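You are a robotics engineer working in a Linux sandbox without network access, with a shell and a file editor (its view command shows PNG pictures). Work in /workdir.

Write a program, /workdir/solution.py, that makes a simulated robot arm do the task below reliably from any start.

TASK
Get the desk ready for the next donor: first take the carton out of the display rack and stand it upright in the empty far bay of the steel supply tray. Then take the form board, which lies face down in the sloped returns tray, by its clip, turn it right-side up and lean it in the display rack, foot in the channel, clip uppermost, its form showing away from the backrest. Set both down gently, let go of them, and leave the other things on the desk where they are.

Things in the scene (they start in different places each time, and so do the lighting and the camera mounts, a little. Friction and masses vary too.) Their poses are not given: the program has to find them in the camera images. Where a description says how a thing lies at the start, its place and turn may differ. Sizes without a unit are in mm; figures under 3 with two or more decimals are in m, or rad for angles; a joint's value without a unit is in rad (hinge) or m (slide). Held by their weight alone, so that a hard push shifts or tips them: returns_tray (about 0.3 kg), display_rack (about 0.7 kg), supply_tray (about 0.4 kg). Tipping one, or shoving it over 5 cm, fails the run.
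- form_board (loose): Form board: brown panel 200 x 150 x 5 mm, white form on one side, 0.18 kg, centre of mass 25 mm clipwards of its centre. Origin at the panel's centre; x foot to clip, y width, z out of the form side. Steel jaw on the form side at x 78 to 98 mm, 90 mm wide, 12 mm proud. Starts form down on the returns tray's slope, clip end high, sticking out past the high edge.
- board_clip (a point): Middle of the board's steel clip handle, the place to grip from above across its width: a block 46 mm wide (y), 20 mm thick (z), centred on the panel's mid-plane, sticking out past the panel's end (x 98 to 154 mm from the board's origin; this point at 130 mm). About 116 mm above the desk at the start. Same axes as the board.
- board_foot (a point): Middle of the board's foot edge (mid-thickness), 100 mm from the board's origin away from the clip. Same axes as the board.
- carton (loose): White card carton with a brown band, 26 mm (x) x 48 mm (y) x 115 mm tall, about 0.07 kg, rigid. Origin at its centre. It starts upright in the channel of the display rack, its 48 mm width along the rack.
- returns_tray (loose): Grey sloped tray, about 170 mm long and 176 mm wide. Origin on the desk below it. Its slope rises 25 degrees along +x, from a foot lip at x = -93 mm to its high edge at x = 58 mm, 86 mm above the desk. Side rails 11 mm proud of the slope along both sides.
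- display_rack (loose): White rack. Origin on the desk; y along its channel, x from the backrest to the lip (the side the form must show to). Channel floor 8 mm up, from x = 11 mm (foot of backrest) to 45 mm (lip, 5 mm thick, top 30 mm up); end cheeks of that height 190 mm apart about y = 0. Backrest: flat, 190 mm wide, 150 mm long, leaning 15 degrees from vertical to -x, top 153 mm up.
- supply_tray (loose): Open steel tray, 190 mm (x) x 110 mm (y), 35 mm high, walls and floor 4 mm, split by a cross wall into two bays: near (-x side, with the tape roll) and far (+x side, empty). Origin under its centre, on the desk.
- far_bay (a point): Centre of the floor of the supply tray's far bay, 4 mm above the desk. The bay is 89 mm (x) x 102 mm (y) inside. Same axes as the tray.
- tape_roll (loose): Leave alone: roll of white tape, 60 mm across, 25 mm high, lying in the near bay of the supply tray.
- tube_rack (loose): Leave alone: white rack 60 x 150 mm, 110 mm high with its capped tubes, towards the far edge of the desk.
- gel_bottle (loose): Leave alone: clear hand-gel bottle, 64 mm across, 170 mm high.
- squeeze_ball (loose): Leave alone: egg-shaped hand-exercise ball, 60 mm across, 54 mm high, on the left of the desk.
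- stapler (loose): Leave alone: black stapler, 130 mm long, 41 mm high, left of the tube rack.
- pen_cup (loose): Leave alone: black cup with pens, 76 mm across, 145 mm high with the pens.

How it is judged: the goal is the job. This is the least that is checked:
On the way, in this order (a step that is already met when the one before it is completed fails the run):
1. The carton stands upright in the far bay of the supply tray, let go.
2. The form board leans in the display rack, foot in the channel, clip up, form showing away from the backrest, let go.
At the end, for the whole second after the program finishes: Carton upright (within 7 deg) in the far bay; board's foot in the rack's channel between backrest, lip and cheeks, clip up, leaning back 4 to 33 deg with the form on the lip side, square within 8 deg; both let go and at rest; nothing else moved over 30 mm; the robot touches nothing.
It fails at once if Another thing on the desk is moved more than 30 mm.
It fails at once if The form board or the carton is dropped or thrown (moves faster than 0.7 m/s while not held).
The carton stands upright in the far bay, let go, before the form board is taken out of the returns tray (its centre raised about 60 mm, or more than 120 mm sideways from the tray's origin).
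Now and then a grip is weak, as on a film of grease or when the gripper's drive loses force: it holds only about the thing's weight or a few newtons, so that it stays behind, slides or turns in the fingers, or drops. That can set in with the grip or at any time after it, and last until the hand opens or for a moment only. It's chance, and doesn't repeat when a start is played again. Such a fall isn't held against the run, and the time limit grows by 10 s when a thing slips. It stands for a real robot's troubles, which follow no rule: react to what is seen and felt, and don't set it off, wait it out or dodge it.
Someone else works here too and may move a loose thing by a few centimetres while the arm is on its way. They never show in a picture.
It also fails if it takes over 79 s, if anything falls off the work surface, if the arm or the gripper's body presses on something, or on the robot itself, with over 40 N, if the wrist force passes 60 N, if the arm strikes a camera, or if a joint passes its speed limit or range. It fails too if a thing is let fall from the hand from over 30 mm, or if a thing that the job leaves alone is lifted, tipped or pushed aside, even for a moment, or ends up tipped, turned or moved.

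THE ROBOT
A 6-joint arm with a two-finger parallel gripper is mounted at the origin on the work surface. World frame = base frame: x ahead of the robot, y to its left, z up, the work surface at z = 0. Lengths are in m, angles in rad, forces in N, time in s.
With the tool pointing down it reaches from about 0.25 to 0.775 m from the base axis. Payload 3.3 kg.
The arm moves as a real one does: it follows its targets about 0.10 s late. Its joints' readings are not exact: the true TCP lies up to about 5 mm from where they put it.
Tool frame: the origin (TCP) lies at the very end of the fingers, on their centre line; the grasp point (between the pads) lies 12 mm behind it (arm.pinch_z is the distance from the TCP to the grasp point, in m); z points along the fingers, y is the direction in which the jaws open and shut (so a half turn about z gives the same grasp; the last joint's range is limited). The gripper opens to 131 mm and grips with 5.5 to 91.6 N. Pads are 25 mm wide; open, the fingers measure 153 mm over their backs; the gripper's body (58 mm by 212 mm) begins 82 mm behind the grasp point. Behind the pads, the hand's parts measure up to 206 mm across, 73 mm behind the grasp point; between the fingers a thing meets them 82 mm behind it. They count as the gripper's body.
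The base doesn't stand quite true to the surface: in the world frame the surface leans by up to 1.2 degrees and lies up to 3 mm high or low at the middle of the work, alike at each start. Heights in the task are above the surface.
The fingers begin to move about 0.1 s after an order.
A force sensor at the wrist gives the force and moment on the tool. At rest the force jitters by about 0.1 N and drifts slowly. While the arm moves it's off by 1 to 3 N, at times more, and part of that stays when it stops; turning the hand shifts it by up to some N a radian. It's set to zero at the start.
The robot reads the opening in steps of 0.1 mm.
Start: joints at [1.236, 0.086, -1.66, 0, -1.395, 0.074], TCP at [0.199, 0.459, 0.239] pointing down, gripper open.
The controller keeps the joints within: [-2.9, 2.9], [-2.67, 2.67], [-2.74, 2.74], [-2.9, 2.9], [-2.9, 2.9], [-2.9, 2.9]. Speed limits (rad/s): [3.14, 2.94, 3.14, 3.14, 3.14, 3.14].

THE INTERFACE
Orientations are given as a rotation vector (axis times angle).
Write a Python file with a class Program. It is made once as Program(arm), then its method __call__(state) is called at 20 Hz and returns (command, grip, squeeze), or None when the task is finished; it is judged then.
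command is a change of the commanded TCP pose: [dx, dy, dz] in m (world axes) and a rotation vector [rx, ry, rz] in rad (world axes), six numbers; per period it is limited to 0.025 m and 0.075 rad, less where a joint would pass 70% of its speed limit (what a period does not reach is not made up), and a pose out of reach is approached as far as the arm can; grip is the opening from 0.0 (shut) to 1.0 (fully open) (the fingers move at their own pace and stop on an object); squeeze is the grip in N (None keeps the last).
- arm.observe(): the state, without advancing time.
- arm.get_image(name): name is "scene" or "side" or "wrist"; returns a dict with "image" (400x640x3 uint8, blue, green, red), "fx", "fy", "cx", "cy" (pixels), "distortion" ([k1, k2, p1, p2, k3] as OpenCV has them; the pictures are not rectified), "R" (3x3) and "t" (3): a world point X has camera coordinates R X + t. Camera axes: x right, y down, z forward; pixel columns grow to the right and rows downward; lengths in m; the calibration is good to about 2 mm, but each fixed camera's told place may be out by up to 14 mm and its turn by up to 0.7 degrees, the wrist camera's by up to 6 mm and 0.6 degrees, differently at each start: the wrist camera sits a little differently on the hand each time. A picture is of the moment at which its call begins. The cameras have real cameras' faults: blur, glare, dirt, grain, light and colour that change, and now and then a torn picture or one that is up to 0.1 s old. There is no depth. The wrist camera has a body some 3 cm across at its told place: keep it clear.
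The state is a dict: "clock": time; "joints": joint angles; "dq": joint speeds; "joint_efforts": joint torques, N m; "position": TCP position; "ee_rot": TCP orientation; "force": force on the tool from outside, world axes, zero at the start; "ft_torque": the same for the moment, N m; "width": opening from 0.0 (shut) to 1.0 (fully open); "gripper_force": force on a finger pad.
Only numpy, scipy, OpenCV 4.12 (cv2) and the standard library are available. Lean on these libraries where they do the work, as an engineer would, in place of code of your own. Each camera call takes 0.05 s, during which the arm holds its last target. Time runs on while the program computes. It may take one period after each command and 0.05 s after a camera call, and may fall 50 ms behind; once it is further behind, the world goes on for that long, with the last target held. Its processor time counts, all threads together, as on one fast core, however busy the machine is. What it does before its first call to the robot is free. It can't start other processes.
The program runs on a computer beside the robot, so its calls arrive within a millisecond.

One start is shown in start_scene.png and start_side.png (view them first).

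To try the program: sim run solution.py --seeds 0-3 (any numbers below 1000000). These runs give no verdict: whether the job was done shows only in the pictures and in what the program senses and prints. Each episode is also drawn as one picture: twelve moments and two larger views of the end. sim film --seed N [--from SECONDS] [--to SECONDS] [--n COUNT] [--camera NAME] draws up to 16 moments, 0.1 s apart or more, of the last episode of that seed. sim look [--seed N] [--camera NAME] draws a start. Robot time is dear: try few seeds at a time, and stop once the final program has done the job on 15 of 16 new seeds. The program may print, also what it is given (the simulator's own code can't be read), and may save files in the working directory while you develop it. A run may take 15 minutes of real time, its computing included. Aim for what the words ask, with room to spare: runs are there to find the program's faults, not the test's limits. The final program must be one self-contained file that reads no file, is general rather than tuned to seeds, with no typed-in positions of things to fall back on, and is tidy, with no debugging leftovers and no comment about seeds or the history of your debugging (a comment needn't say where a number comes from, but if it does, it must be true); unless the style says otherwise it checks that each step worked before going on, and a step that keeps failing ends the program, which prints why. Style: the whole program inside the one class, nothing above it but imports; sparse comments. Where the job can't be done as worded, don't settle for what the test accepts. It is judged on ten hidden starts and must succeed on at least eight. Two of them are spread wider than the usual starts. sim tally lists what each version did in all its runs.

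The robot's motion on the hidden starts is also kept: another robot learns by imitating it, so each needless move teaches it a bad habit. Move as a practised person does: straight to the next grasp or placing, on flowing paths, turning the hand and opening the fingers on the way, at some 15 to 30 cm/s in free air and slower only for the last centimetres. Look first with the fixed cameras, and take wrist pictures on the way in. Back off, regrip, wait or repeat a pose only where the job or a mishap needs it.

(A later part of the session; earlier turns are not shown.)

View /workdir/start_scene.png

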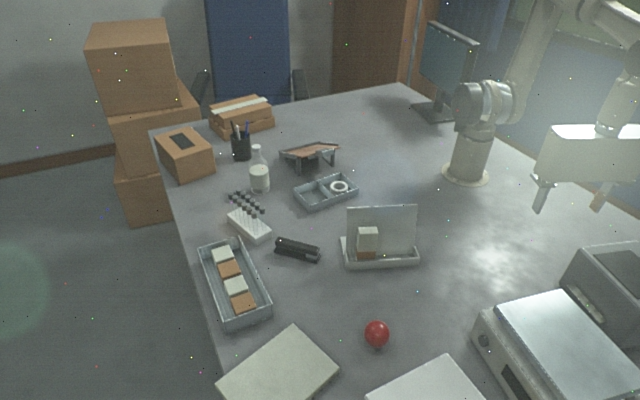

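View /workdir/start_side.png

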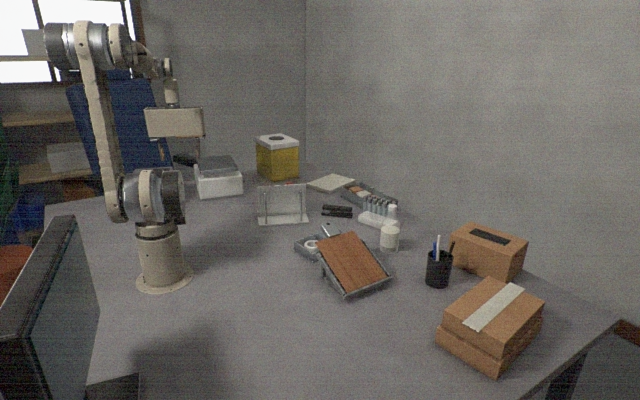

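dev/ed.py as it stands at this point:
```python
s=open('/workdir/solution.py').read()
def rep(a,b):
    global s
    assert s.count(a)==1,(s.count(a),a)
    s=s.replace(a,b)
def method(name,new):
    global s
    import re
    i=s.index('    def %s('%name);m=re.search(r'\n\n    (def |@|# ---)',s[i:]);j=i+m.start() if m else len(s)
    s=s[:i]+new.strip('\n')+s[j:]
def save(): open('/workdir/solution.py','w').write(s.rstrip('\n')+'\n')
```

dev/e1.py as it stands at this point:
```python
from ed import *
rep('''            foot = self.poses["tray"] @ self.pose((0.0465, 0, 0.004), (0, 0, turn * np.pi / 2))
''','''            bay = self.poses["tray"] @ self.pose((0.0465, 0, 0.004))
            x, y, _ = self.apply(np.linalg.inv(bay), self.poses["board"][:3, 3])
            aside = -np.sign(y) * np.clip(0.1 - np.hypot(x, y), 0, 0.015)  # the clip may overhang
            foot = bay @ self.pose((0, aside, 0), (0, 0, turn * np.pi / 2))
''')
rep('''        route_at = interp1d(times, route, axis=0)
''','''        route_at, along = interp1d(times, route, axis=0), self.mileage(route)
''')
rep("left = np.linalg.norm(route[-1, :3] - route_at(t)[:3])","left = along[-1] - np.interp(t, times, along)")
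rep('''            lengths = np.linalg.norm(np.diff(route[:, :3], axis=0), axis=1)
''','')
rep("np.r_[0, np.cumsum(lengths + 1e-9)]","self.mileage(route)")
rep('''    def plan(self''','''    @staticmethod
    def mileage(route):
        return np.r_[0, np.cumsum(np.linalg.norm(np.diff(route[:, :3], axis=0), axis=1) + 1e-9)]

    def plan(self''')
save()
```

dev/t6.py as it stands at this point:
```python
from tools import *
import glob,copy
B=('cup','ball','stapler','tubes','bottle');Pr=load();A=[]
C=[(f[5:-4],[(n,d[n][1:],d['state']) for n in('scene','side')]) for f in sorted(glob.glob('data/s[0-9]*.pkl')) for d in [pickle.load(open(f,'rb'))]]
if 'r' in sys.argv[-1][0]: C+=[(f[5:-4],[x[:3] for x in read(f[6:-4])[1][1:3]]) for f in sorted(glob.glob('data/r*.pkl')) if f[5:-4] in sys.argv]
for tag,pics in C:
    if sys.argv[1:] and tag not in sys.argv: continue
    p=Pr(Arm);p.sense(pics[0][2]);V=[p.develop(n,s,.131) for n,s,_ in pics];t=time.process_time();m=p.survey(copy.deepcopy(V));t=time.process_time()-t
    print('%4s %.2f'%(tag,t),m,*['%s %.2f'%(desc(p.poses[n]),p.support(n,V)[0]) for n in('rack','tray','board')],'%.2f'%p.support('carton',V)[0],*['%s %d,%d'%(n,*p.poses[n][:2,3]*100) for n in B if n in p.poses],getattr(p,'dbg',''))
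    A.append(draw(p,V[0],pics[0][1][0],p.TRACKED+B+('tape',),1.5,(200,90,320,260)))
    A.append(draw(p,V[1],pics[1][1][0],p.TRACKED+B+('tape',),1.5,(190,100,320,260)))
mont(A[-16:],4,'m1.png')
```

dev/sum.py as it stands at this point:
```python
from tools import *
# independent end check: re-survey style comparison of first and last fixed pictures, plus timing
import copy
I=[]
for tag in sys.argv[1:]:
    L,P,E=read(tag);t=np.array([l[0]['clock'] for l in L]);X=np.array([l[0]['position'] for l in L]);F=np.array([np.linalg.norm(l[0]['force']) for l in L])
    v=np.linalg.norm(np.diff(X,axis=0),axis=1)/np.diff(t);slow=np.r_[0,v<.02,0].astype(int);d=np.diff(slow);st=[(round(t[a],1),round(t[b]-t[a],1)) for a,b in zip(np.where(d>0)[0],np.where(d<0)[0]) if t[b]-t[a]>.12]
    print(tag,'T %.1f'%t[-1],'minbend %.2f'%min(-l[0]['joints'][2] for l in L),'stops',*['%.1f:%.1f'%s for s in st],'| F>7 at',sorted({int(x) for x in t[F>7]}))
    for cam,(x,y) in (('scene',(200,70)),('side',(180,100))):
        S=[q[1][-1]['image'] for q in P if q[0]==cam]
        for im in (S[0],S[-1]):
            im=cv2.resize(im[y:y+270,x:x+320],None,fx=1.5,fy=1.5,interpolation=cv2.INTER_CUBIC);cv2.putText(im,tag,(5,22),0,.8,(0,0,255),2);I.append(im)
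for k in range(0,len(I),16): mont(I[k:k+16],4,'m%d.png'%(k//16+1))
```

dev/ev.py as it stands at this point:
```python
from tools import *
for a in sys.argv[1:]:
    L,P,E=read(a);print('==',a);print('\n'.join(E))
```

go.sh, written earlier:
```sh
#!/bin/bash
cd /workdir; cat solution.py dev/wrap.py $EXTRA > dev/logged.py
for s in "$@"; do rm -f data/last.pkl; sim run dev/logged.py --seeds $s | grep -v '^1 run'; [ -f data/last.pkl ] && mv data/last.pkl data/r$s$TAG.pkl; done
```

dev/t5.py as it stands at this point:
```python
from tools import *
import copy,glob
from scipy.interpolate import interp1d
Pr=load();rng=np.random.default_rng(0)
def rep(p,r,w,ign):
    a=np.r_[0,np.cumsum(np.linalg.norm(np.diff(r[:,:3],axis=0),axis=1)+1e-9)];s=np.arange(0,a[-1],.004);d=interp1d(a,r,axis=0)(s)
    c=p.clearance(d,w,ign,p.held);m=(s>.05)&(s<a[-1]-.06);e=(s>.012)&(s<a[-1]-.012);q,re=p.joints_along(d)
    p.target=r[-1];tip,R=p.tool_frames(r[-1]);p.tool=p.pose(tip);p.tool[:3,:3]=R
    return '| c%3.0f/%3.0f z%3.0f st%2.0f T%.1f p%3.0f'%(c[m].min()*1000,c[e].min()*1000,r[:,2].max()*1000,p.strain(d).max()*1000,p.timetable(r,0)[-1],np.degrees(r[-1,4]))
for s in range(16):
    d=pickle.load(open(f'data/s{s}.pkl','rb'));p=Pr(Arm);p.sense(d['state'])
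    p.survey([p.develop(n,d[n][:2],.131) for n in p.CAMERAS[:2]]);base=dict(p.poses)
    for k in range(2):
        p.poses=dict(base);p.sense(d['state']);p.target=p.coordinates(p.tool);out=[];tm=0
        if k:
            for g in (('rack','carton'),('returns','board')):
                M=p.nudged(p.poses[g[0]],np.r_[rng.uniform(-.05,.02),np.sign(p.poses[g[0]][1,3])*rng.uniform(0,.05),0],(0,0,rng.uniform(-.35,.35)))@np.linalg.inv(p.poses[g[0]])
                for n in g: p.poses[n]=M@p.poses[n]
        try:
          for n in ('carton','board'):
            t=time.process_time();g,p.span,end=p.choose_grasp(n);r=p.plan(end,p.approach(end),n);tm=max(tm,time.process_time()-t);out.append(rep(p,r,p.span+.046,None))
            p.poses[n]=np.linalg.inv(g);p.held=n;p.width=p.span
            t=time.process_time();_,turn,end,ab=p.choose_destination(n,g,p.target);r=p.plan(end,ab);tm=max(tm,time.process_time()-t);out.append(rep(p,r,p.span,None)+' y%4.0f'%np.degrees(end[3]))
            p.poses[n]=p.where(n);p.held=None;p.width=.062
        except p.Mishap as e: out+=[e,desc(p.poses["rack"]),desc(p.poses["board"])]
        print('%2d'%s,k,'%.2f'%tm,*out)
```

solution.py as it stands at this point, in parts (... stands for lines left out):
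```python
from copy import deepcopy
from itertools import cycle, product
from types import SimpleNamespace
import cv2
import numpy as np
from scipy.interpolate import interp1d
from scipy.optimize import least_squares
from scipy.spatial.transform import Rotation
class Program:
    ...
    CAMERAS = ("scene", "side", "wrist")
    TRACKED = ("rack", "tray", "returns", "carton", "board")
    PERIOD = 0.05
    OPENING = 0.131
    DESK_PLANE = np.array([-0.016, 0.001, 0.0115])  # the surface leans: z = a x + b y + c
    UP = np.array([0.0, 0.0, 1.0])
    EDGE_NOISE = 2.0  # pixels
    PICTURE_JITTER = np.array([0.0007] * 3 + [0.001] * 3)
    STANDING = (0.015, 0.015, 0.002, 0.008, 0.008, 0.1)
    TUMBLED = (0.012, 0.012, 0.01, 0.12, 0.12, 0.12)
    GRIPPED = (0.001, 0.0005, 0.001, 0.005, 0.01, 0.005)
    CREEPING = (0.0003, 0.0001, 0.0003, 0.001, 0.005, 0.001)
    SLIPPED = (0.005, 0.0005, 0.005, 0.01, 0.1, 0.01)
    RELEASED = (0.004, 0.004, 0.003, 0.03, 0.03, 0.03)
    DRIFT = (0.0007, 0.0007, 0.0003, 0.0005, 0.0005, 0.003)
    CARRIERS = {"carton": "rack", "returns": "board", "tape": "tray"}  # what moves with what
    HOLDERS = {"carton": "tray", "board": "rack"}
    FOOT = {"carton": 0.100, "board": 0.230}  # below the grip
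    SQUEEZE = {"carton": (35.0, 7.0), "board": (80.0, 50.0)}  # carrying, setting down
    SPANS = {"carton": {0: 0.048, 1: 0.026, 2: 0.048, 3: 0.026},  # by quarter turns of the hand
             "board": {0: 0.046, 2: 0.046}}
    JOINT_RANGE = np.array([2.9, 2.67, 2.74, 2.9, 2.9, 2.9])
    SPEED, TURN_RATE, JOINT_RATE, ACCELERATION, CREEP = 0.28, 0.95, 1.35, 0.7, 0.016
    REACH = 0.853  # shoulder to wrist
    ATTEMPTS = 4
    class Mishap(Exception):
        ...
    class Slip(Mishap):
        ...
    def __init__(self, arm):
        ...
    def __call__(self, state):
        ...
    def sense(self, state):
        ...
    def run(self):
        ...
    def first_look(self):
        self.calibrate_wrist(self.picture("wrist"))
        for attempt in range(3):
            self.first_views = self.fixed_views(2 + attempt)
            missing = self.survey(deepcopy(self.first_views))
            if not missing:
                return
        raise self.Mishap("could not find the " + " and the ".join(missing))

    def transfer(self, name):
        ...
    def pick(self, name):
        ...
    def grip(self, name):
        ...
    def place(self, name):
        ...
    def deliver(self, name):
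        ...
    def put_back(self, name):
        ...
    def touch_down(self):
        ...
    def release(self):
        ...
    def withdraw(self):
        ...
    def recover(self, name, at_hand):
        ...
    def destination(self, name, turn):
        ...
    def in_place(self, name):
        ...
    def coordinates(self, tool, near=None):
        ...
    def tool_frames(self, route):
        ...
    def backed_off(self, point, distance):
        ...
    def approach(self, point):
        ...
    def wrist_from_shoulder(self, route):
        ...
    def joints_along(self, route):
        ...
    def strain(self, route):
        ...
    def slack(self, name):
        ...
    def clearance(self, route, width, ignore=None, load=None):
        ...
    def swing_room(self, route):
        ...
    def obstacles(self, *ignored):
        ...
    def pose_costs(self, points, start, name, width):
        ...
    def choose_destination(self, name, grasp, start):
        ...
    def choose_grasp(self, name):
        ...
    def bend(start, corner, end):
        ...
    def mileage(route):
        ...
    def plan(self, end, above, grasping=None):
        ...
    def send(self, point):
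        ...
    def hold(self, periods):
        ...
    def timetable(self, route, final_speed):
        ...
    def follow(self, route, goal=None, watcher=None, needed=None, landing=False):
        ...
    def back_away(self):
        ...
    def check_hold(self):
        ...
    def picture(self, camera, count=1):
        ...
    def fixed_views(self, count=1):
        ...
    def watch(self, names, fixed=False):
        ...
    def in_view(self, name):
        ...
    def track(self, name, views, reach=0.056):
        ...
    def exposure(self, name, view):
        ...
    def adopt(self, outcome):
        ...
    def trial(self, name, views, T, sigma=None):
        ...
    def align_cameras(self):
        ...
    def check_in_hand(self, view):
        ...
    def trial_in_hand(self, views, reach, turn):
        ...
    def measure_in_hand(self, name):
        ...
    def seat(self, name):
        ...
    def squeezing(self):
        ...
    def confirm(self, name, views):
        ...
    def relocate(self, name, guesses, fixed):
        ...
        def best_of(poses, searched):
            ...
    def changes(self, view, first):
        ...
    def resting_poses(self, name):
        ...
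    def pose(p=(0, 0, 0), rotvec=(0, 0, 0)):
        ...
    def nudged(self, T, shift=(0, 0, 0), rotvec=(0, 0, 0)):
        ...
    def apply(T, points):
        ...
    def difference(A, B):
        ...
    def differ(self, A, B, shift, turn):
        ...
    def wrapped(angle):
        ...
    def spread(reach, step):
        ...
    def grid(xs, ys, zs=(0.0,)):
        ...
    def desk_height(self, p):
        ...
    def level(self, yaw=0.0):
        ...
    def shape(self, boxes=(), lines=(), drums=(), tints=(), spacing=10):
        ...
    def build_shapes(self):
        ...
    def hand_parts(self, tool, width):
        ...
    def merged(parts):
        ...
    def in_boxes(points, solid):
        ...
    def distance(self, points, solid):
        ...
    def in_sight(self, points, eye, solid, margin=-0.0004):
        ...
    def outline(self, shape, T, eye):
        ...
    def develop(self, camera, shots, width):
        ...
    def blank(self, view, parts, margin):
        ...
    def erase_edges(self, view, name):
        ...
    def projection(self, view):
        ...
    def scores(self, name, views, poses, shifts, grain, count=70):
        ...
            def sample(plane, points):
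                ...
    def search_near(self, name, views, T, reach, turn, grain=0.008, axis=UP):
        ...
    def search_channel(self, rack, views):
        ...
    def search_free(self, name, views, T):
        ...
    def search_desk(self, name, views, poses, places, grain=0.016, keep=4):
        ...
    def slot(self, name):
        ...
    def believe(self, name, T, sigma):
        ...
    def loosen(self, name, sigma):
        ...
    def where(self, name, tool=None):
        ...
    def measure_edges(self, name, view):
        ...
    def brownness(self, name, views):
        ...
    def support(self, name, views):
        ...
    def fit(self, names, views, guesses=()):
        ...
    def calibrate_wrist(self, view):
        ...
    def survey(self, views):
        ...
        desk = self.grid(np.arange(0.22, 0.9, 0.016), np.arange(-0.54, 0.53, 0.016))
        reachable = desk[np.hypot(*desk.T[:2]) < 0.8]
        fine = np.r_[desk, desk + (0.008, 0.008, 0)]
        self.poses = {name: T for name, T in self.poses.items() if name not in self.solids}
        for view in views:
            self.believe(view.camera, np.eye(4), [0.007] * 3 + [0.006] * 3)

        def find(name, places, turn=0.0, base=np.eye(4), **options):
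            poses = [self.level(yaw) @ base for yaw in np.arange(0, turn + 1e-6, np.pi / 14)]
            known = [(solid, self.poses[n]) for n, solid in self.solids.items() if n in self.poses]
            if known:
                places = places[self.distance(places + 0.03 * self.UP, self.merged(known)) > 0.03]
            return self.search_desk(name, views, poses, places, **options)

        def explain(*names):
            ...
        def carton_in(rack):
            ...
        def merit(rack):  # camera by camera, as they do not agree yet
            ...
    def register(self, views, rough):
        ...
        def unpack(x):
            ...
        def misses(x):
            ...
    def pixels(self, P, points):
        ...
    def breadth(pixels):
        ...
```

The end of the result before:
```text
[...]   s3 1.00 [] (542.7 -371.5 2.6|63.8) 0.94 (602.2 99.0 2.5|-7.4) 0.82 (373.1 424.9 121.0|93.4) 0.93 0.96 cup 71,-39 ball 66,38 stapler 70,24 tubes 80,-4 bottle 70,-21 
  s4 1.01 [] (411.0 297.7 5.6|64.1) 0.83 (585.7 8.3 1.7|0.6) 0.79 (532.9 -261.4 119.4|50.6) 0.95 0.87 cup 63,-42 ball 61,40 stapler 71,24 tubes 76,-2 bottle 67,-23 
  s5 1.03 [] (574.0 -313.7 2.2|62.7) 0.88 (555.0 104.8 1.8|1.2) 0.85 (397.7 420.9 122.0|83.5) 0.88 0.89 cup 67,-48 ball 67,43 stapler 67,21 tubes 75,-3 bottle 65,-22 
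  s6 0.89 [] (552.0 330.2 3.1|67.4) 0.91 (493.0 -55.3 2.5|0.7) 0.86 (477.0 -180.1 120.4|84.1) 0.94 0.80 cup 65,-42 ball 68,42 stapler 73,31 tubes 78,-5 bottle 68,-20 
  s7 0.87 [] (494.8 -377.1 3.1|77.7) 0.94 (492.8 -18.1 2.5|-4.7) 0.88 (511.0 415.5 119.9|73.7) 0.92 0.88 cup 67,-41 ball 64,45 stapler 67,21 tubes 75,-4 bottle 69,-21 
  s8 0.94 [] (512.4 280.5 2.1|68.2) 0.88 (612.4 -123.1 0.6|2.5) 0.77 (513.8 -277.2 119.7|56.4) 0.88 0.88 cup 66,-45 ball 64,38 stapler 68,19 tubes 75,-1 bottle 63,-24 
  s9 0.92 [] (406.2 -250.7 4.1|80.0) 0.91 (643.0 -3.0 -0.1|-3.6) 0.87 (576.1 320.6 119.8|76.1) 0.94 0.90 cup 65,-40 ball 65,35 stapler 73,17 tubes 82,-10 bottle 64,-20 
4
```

```bash
cd /workdir/dev && cat > e1.py <<'E'
from ed import *
import ed
i=ed.s.index('        # The tray is sought around');j=ed.s.index('        if (self.poses["tape"] - tray)')
ed.s=ed.s[:i]+'''        def with_tape(tray):
            score, tray = self.search_near("tray", views, tray, 0.018, 0.12, 0.0045)
            bays = self.grid(np.r_[-0.066:-0.02:0.008, 0.026:0.07:0.008], self.spread(0.016, 0.008))
            tape_score, tape = self.search_desk("tape", views, [self.level()],
                                                self.apply(tray, bays) * (1, 1, 0), 0.005, 1)[0]
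            self.poses["tray"] = tray
            share = self.support("tray", views)[0]
            return tape_score + 2 * score + share, share, self.poses.pop("tray"), tape

        # The tray is sought around the tape roll, which also tells its near end, then everywhere.
        around = self.grid(self.spread(0.07, 0.007), self.spread(0.07, 0.007))
        around = around[np.abs(np.linalg.norm(around, axis=1) - 0.048) < 0.02]
        pairs = [(tape_score + 2 * score, tray)
                 for tape_score, tape in find("tape", fine, grain=0.01, keep=8)[:3]
                 for score, tray in find("tray", around + tape[:3, 3] * (1, 1, 0), 3.1,
                                         grain=0.007, keep=2)]
        trays = [with_tape(max(pairs, key=lambda pair: pair[0])[1])]
        if trays[0][1] < 0.68:
            places = fine[np.hypot(*fine.T[:2]) < 0.78]
            trays += [with_tape(T) for _, T in find("tray", places, 3.1, grain=0.008, keep=14)[:6]]
        _, _, tray, self.poses["tape"] = max(trays, key=lambda found: found[0])
'''+ed.s[j:]
save()
E
python3 e1.py; cd ..; python3 dev/t6.py s203 s146 s141 s111 s133 s15 s128 s147
```

View /workdir/m1.png

```text
s111 1.28 [] (570.2 217.1 4.0|80.1) 0.90 (662.1 -63.5 0.7|1.0) 0.68 (410.0 -156.5 120.3|86.2) 0.90 0.89 cup 68,-43 ball 61,40 stapler 73,34 tubes 76,11 bottle 64,-21 
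s128 0.92 [] (428.5 -244.0 3.4|78.0) 0.90 (567.1 25.6 1.7|6.4) 0.82 (506.6 443.5 120.3|78.9) 0.91 0.91 cup 63,-44 ball 90,5 stapler 67,24 tubes 73,-2 bottle 69,-15 
s133 0.95 [] (585.3 303.9 1.6|78.9) 0.87 (655.7 34.7 0.6|5.5) 0.74 (489.0 -243.9 118.9|72.2) 0.87 0.87 cup 66,-43 ball 68,41 stapler 76,17 tubes 87,-11 bottle 62,-18 
s141 1.24 [] (537.7 -246.1 0.6|67.2) 0.90 (670.0 -100.3 -0.0|-2.3) 0.86 (659.2 217.5 117.9|37.8) 0.91 0.91 cup 68,-44 ball 66,42 stapler 71,5 tubes 84,-11 bottle 71,-26 
s146 1.20 ['tray'] (397.7 202.1 5.9|74.5) 0.77 (712.0 175.5 0.3|-124.7) 0.39 (502.2 -183.1 119.3|48.1) 0.82 0.77 cup 64,-48 ball 61,41 stapler 88,-35 tubes 75,-6 
s147 1.00 [] (415.9 -264.6 5.5|75.0) 0.85 (637.8 18.8 0.4|2.2) 0.87 (427.8 429.7 121.0|95.5) 0.90 0.87 cup 62,-45 ball 63,44 stapler 67,22 tubes 80,-14 bottle 55,-21 
 s15 1.02 [] (484.3 190.3 2.9|67.0) 0.89 (459.2 -16.1 5.2|-6.2) 0.76 (460.5 -66.1 119.8|87.9) 0.93 0.89 cup 64,-41 ball 61,40 stapler 69,15 tubes 77,0 bottle 70,-23 
s203 1.20 [] (564.2 216.0 3.4|67.6) 0.91 (476.0 -7.4 3.6|2.4) 0.81 (658.0 -324.2 117.2|51.3) 0.93 0.96 cup 75,-47 stapler 76,12 tubes 82,-5 bottle 67,-22
```

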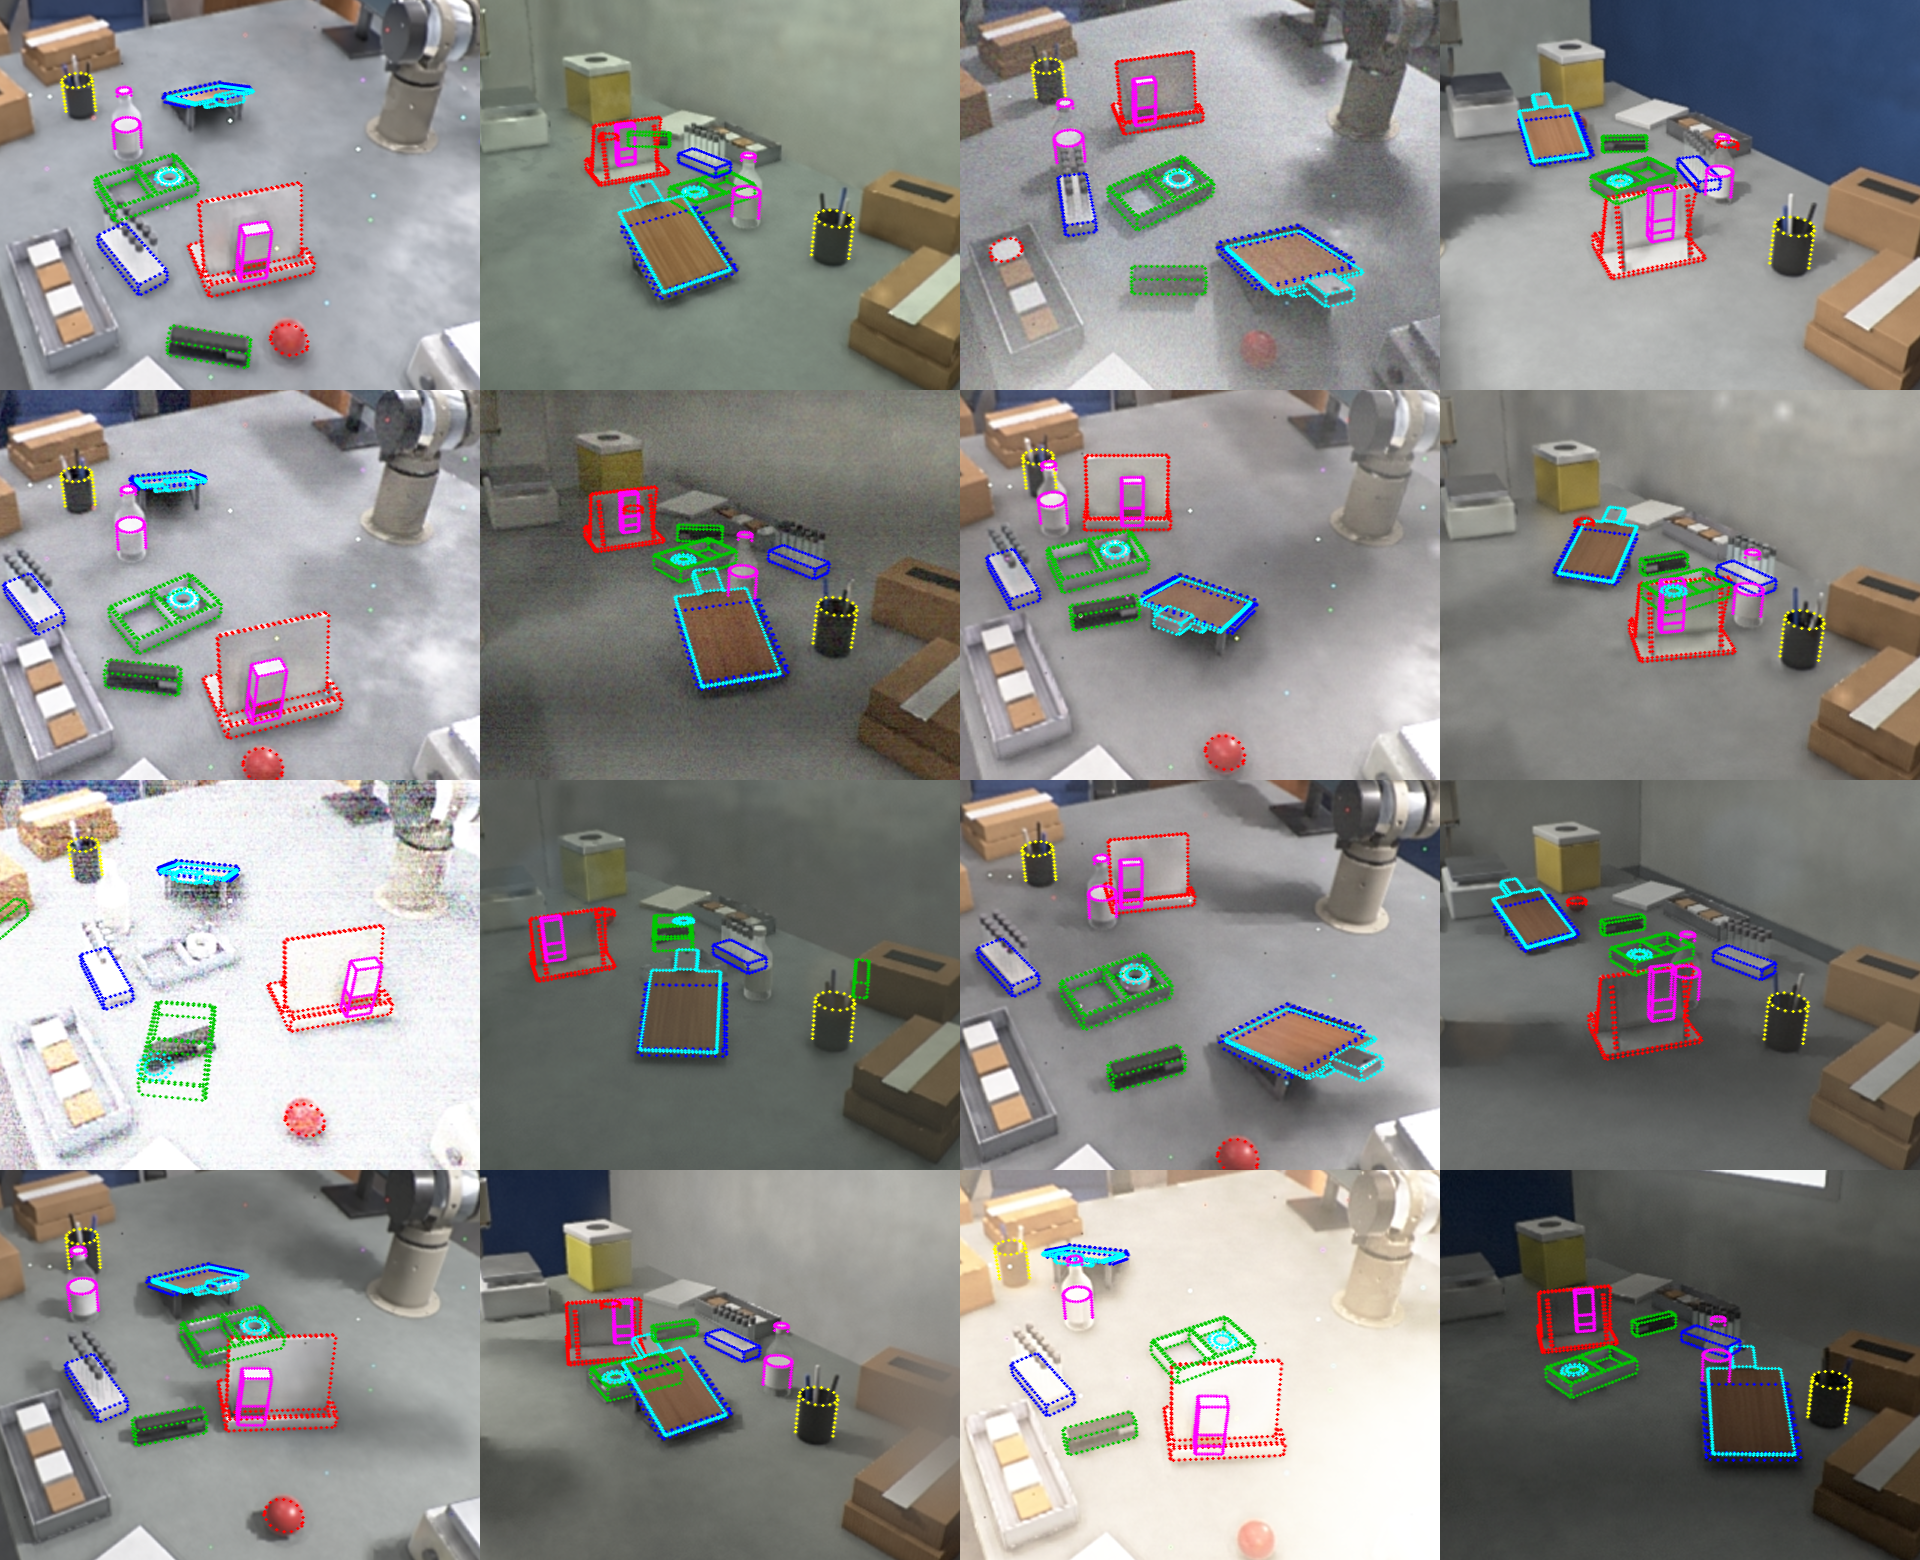

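```bash
cd /workdir/dev && cat > e1.py <<'E'
from ed import *
import ed
i=ed.s.index('        def with_tape');j=ed.s.index('        # The tray is sought around')
ed.s=ed.s[:i]+'''        def with_tape(tray):
            self.poses["tray"] = tray
            clear = [view for view in views if self.exposure("tray", view) > 0.5] or views
            score, tray = self.search_near("tray", clear, tray, 0.018, 0.12, 0.0045)
            bays = self.grid(np.r_[-0.066:-0.02:0.008, 0.026:0.07:0.008], self.spread(0.016, 0.008))
            tape_score, tape = self.search_desk("tape", clear, [self.level()],
                                                self.apply(tray, bays) * (1, 1, 0), 0.005, 1)[0]
            self.poses["tray"] = tray
            share = self.support("tray", views)[0]
            return tape_score + 2 * score + 2 * share, share, self.poses.pop("tray"), tape

'''+ed.s[j:]
rep('''            trays += [with_tape(T) for _, T in find("tray", places, 3.1, grain=0.008, keep=14)[:6]]
''','''            for some in (views, views[:1], views[1:]):
                found = find("tray", places, 3.1, views=some, grain=0.008, keep=10)
                trays += [with_tape(T) for _, T in found[:4]]
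                if max(trays, key=lambda t: t[0])[1] > 0.68:
                    break
''')
rep("key=lambda found: found[0])","key=lambda t: t[0])")
rep("base=np.eye(4), **options","base=np.eye(4), views=views, **options")
rep('''        for attempt in range(3):
            self.first_views = self.fixed_views(2 + attempt)
''','''        for count in (2, 6, 12):  # averaging more pictures takes out more grain
            self.first_views = self.fixed_views(count)
''')
save()
E
python3 e1.py; cd ..; python3 dev/t6.py > new.txt; python3 - <<'E'
import re,numpy as np
for a,b in zip(open('/workdir/base.txt'),open('/workdir/new.txt')):
    f=lambda s:np.array([[float(x) for x in re.split('[ |]',m)] for m in re.findall(r'\((.*?)\)',s)])
    if abs(f(a)-f(b)).max()>3 or '[]' not in b or float(b.split()[1])>1.25: print(a[:130]);print(b)
E
dev/go.sh 146 203; python3 dev/sum.py 146 203
```

View /workdir/m1.png

```text
s111 0.85 [] (570.1 217.1 4.1|80.2) 0.90 (664.8 -64.0 0.6|0.6) 0.63 (410.1 -156.4 120.3|86.2) 0.90 0.90 cup 68,-43 ball 61,40 stap
s111 1.43 [] (570.2 217.1 4.0|80.1) 0.90 (662.1 -63.5 0.7|1.0) 0.68 (410.0 -156.5 120.3|86.2) 0.90 0.89 cup 68,-43 ball 61,40 stapler 73,34 tubes 76,11 bottle 64,-21 

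s114 0.82 [] (435.4 -392.5 4.7|71.0) 0.94 (477.4 3.0 2.5|-3.7) 0.81 (465.2 483.8 120.8|95.4) 0.87 0.97 cup 65,-43 ball 64,41 stapl
s114 0.86 [] (436.2 -391.7 4.9|71.0) 0.94 (479.7 6.4 1.8|-0.6) 0.85 (465.8 484.3 121.0|95.4) 0.87 0.98 cup 65,-43 ball 64,42 stapler 66,27 tubes 77,-1 bottle 64,-20 

s121 0.83 [] (429.1 336.8 5.0|68.4) 0.88 (641.6 -114.5 0.7|0.3) 0.75 (452.5 -246.2 119.8|62.2) 0.92 0.83 cup 63,-39 ball 57,41 sta
s121 0.88 [] (428.7 337.1 5.1|68.4) 0.87 (638.0 -114.2 0.6|0.5) 0.76 (452.1 -246.0 119.8|62.2) 0.92 0.83 cup 63,-39 ball 57,41 stapler 70,18 tubes 78,4 bottle 60,-25 

s141 1.07 [] (537.2 -247.3 0.8|67.1) 0.90 (671.3 -71.2 -0.3|-5.9) 0.62 (659.0 216.9 117.8|37.8) 0.92 0.92 cup 68,-44 ball 66,42 st
s141 0.81 [] (537.8 -245.9 0.6|67.1) 0.90 (670.0 -99.7 0.0|-3.3) 0.88 (659.3 217.7 117.9|37.8) 0.91 0.91 cup 68,-44 ball 66,42 stapler 71,5 tubes 84,-11 bottle 71,-26 

s146 0.98 ['tray'] (397.3 202.2 5.6|74.4) 0.77 (686.4 139.6 0.7|-1.7) 0.37 (501.6 -183.4 119.1|48.1) 0.82 0.77 cup 64,-48 ball 61,
s146 1.30 ['tray'] (398.2 202.8 6.5|74.5) 0.77 (581.8 -25.3 0.7|1.1) 0.58 (502.7 -182.4 119.6|48.1) 0.81 0.78 cup 64,-48 ball 61,41 stapler 71,17 tubes 75,-6 

s203 1.13 ['tray'] (563.7 215.8 3.1|67.6) 0.90 (784.7 79.1 -0.4|-12.6) 0.54 (657.1 -324.2 117.1|51.2) 0.93 0.94 cup 75,-47 stapler
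s203 1.02 [] (564.4 216.1 3.4|67.7) 0.90 (476.9 -7.3 3.8|3.1) 0.81 (658.2 -324.1 117.2|51.3) 0.93 0.95 cup 75,-47 stapler 76,12 tubes 82,-5 bottle 67,-22 

seed 146: ran (18.92 s, 2.33 s of it while the program computed)
  peaks (forces smoothed over 0.04 s; joint_speed as a share of its limit): {'wrist_N': 11.38, 'joint_speed': 0.39}
  printed:
    Done: the carton stands in the far bay and the board leans in the rack.
seed 146 drawn, picture: /workdir/pics/film_110_146.png
seed 203: ran (21.63 s, 1.13 s of it while the program computed)
  peaks (forces smoothed over 0.04 s; joint_speed as a share of its limit): {'wrist_N': 12.55, 'joint_speed': 0.41}
  printed:
    4.8 s: the carton is slipping in the fingers.
    6.3 s: put the carton back for a new grip.
    Done: the carton stands in the far bay and the board leans in the rack.
seed 203 drawn, picture: /workdir/pics/film_111_203.png
146 T 17.4 minbend 1.22 stops 0.0:3.3 5.2:0.6 8.9:0.5 11.5:0.8 15.7:0.9 | F>7 at [8, 9]
203 T 20.1 minbend 0.87 stops 0.0:1.4 3.9:0.7 4.9:0.7 6.0:0.7 7.0:0.6 10.1:0.7 13.6:0.8 18.3:0.9 | F>7 at [10]
```

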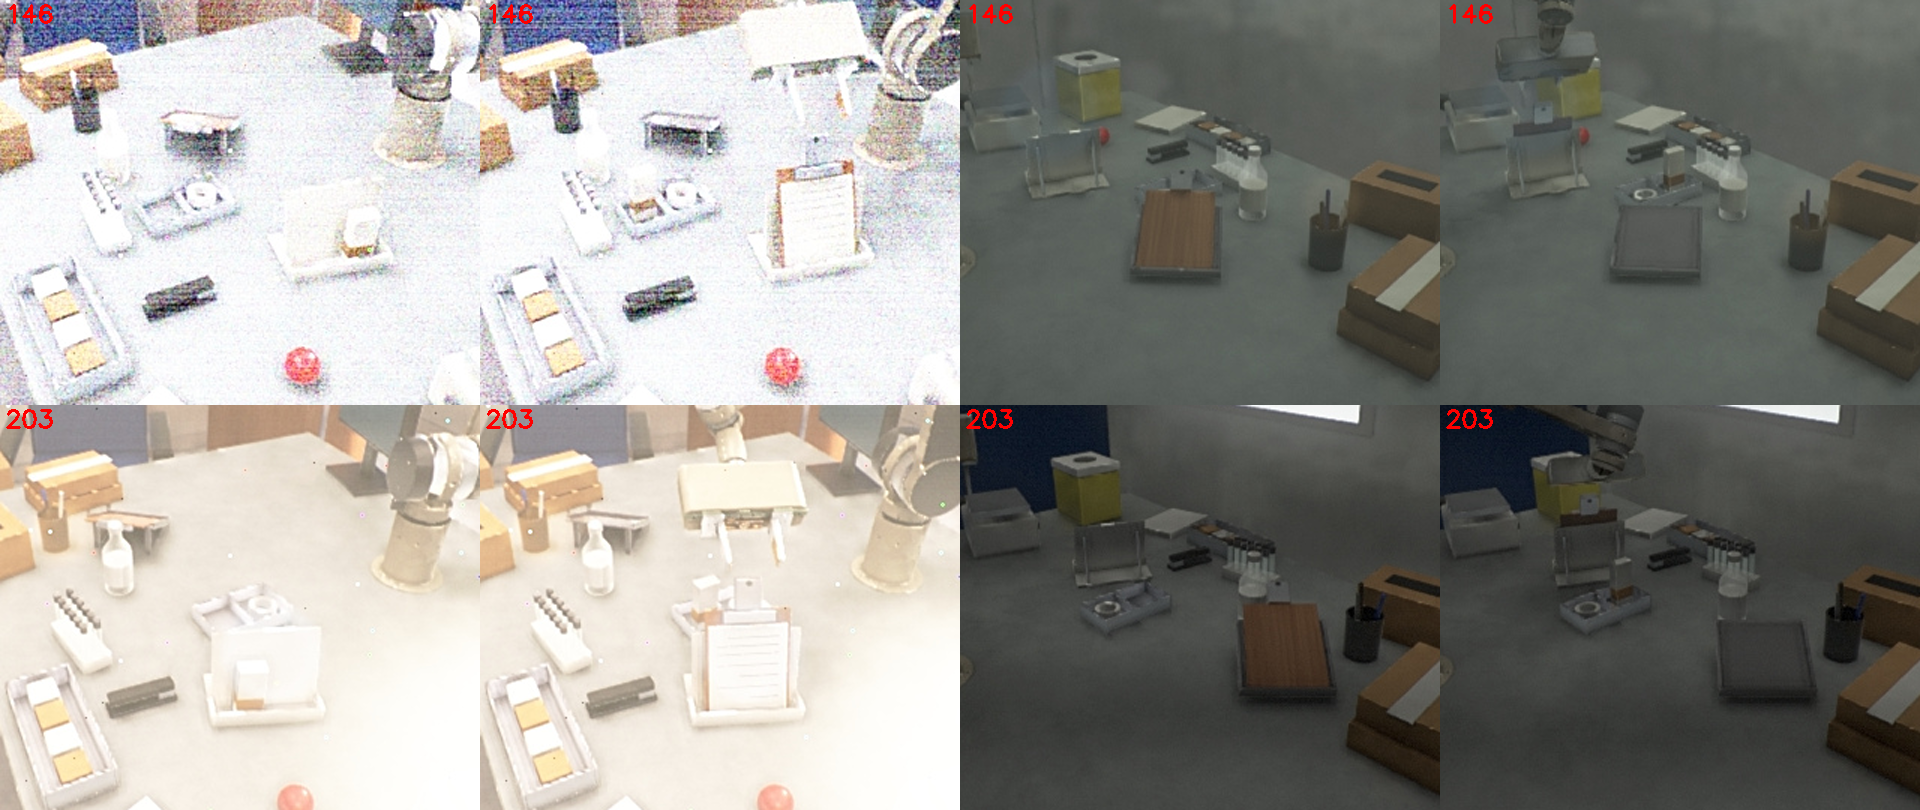

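```bash
cd /workdir; python3 dev/ev.py 203 | awk '$1>4.2 && $1<7.6'; sed -i 's/for s in range(16)/for s in range(124,154)/; s/for k in range(2)/for k in range(1)/' dev/t5.py; python3 dev/t5.py
```

```text
4.44 grip end [5.900e-01 2.280e-01 1.100e-01 1.198e+00 1.000e-03 5.000e-03] (589.9 228.1 110.4|y68.6 t0.2) F [-0.4 -0.1  0. ] w 47.7
4.44 plan cpu 0.040 
4.44 follow ['tray']
4.54   inhand wrist [0.91] [ 0.1 -0.   0.1] [ 0.  -0.5 -0. ] False gf 26
4.64   track tray wrist -
4.74   inhand wrist [0.87] [ 0.4 -0.   0.2] [ 0.1 -0.3 -0. ] True gf 35
4.84   track tray wrist -
4.84 measure_in_hand ['carton']
5.47 measure_in_hand end [5.900e-01 2.280e-01 1.360e-01 1.198e+00 1.000e-03 4.000e-03] (589.6 226.5 129.8|y68.5 t0.7) F [-0.1  0.1 -1.4] w 47.7
5.47 put_back ['carton']
5.47 follow []
6.08 follow end [5.910e-01 2.300e-01 1.200e-01 1.198e+00 1.000e-03 5.000e-03] (590.9 227.2 114.0|y68.4 t0.7) F [0.4 0.3 0.4] w 47.8
6.08 release []
6.28 release end [5.910e-01 2.300e-01 1.200e-01 1.198e+00 1.000e-03 5.000e-03] None F [-0.4  0.1  0.2] w 62.3
6.28 put_back end [5.910e-01 2.300e-01 1.200e-01 1.198e+00 1.000e-03 5.000e-03] None F [-0.4  0.1  0.2] w 62.3
6.28 recover ['carton']
6.33 release []
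6.38 release end [0.591 0.23  0.121 1.197 0.    0.004] None F [-0.3 -0.   0.1] w 75.8
6.53 confirm cpu 0.039 True carton(591.7 227.0 110.3|y67.9 t1.1)
6.53 recover end [0.591 0.23  0.121 1.197 0.    0.004] None F [-0.3 -0.2 -0.1] w 77.9
6.53 in_place cpu 0.000 False carton(591.7 227.0 110.3|y67.9 t1.1)
6.53 choose_grasp cpu 0.035  carton(591.7 227.0 110.3|y67.9 t1.1)
6.53 follow ['carton']
6.97 follow end [0.592 0.227 0.11  1.185 0.002 0.02 ] None F [-0.8  0.  -0.8] w 93.9
6.97 grip ['carton']
7.12 align_cameras cpu 0.079 
7.42 grip end [0.592 0.227 0.11  1.185 0.002 0.02 ] (591.5 227.1 110.4|y67.9 t1.2) F [-0.4  0.3 -0.9] w 47.7
7.42 plan cpu 0.044 
7.42 follow ['tray']
7.53   inhand wrist [0.86] [-0.1 -0.1 -0. ] [ 0.  -0.2 -0. ] False gf 35
124 0 0.10 | c 36/ 23 z250 st 0 T3.6 p -0 | c 23/  1 z180 st 0 T2.3 p -0 y  95 | c 31/ 22 z195 st 0 T2.8 p 19 | c 29/  7 z397 st 3 T4.1 p-65 y  70
125 0 0.12 | c 38/ 23 z250 st 0 T2.5 p  0 | c 14/  5 z308 st 0 T3.1 p -0 y  86 | c 32/ 22 z192 st 0 T2.0 p 31 | c 29/  3 z434 st 0 T4.0 p-53 y  77
126 0 0.09 | c 39/ 23 z250 st 0 T1.9 p  0 | c 16/  3 z291 st 0 T3.0 p -0 y  87 | c 31/ 22 z193 st 0 T2.3 p 31 | c 29/  4 z424 st 0 T3.6 p-53 y  78
127 0 0.12 | c 38/ 23 z250 st 0 T2.0 p  0 | c 19/  1 z291 st 0 T2.8 p  0 y  83 | c 31/ 22 z193 st 0 T2.5 p 36 | c 29/  3 z430 st 0 T3.9 p-48 y  76
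128 0 0.13 | c 36/ 23 z250 st 0 T3.7 p  0 | c 15/  2 z181 st 0 T2.4 p -0 y  96 | c 31/ 22 z193 st 0 T3.0 p 31 | c 29/  5 z428 st 6 T4.4 p-53 y  77
129 0 0.09 | c 36/ 23 z250 st 0 T4.1 p  0 | c 16/  4 z311 st 0 T3.2 p -0 y  87 | c 30/ 22 z194 st 0 T3.7 p 31 | c 23/  8 z330 st 0 T4.7 p-53 y  68
130 0 0.05 | c 36/ 23 z250 st 0 T4.2 p  0 | c 20/  5 z182 st 0 T2.9 p  0 y  82 | c 31/ 22 z192 st 0 T2.7 p 31 | c 24/  8 z328 st 0 T4.1 p-53 y  70
131 0 0.11 | c 35/ 23 z250 st 0 T2.1 p  0 | c 10/  1 z310 st 0 T3.3 p -0 y  85 | c 32/ 22 z193 st 0 T2.2 p 31 | c 28/  6 z429 st 0 T3.9 p-53 y  69
132 0 0.04 | c 37/ 23 z250 st 0 T3.4 p  0 | c 19/  4 z181 st 0 T2.5 p -0 y  92 | c 30/ 20 z193 st 0 T3.0 p 31 | c 24/  6 z313 st 0 T3.6 p-53 y  79
133 0 0.10 | c 37/ 23 z250 st 0 T2.7 p  0 | c 16/  4 z307 st 0 T2.9 p -0 y  96 | c 30/ 13 z221 st 0 T2.8 p 31 | c 29/  4 z426 st 0 T4.1 p-53 y  78
134 0 0.13 | c 35/ 23 z250 st 0 T4.2 p  0 | c 23/ -0 z207 st 0 T2.6 p -0 y  86 | c 31/ 22 z190 st 0 T2.7 p 43 | c 28/  8 z398 st 3 T4.2 p-42 y  73
135 0 0.12 | c 38/ 23 z250 st 0 T2.5 p  0 | c 15/  4 z309 st 0 T2.9 p -0 y  90 | c 31/ 22 z191 st 0 T2.4 p 36 | c 29/  4 z429 st 0 T4.1 p-48 y  70
136 0 0.09 | c 37/ 23 z250 st 0 T2.4 p  0 | c 14/  3 z290 st 0 T2.9 p -0 y  96 | c 30/ 22 z193 st 0 T2.3 p 31 | c 28/  5 z422 st 0 T3.6 p-53 y  64
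137 0 0.13 | c 37/ 23 z250 st 0 T2.3 p  0 | c 20/ -0 z290 st 0 T2.8 p  0 y  94 | c 32/ 22 z194 st 0 T1.9 p 31 | c 28/  4 z445 st 0 T3.7 p-53 y  66
138 0 0.10 | c 40/ 23 z250 st 0 T1.9 p  0 | c 18/  1 z291 st 0 T3.2 p  0 y  88 | c 32/ 21 z223 st 0 T2.4 p 20 | c 28/  6 z430 st 0 T4.0 p-64 y  62
139 0 0.10 | c 39/ 23 z250 st 0 T2.2 p  0 | c 21/ -1 z290 st 0 T2.8 p -0 y  84 | c 32/ 22 z194 st 0 T2.1 p 31 | c 29/  6 z429 st 0 T3.8 p-53 y  63
140 0 0.11 | c 37/ 23 z250 st 0 T2.7 p  0 | c 13/  4 z289 st 0 T2.5 p -0 y  94 | c 33/ 22 z192 st 0 T1.8 p 36 | c 29/  4 z434 st 0 T3.4 p-47 y  63
141 0 0.05 | c 36/ 23 z250 st 0 T3.8 p  0 | c 21/  1 z179 st 0 T2.1 p  0 y  87 | c 31/ 22 z193 st 0 T2.6 p 20 | c 28/  2 z366 st 1 T3.4 p-64 y  65
142 0 0.06 | c 36/ 23 z250 st 0 T3.8 p  0 | c 20/  3 z181 st 0 T2.4 p  0 y  92 | c 31/ 22 z192 st 0 T3.1 p 36 | c 24/  7 z329 st 0 T4.1 p-48 y  66
143 0 0.09 | c 39/ 23 z250 st 0 T2.0 p  0 | c 17/  2 z291 st 0 T3.1 p -0 y  91 | c 33/ 22 z193 st 0 T1.9 p 31 | c 28/  7 z436 st 0 T3.8 p-53 y  62
144 0 0.13 | c 36/ 23 z250 st 0 T4.1 p -0 | c 24/  0 z180 st 0 T2.6 p -0 y  92 | c 32/ 22 z195 st 0 T2.7 p 14 | c 29/  8 z406 st18 T4.4 p-71 y  75
145 0 0.12 | c 38/ 23 z250 st 0 T2.4 p  0 | c 14/  5 z290 st 0 T2.6 p -0 y  91 | c 30/ 22 z193 st 0 T2.1 p 31 | c 29/  7 z428 st 0 T3.6 p-53 y  74
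146 0 0.11 | c 39/ 23 z250 st 0 T2.1 p  0 | c 20/ -0 z317 st 0 T3.2 p  0 y  88 | c 31/ 22 z192 st 0 T2.2 p 32 | c 29/  6 z431 st 0 T3.6 p-53 y  73
147 0 0.10 | c -1/ -2 z250 st 0 T3.8 p  0 | c 17/  2 z329 st 0 T3.2 p -0 y  92 | c 30/ 22 z192 st 0 T3.2 p 36 | c 23/  5 z330 st 0 T4.0 p-48 y  74
148 0 0.08 | c 35/ 23 z250 st 0 T4.1 p  0 | c 13/  4 z296 st 0 T2.9 p -0 y  88 | c 31/ 21 z194 st 0 T2.9 p 20 | c 29/  8 z399 st 0 T4.2 p-65 y  64
149 0 0.13 | c 38/ 23 z250 st 0 T2.5 p  0 | c 19/  1 z289 st 0 T2.7 p -0 y  92 | c 31/ 19 z193 st 0 T2.5 p 26 | c 29/  4 z428 st 0 T4.1 p-59 y  78
150 0 0.08 | c 38/ 23 z250 st 0 T2.2 p  0 | c 14/  5 z290 st 0 T3.0 p -0 y  89 | c 30/ 22 z193 st 0 T2.4 p 31 | c 28/  5 z423 st 0 T3.6 p-53 y  61
151 0 0.05 | c 36/ 23 z250 st 0 T4.1 p  0 | c 19/  5 z180 st 0 T2.7 p -0 y  87 | c 30/ 22 z194 st 0 T3.0 p 31 | c 23/  7 z329 st 0 T4.3 p-53 y  77
152 0 0.12 | c 35/ 23 z250 st 0 T4.4 p  0 | c 19/  5 z181 st 0 T2.9 p -0 y  94 | c 31/ 22 z193 st 0 T3.2 p 36 | c 27/  7 z369 st 0 T4.9 p-47 y  67
153 0 0.13 | c 37/ 23 z250 st 0 T2.5 p  0 | c 15/  5 z308 st 0 T3.1 p -0 y  96 | c 32/ 22 z192 st 0 T1.9 p 31 | c 29/  3 z443 st 0 T3.9 p-53 y  71
```

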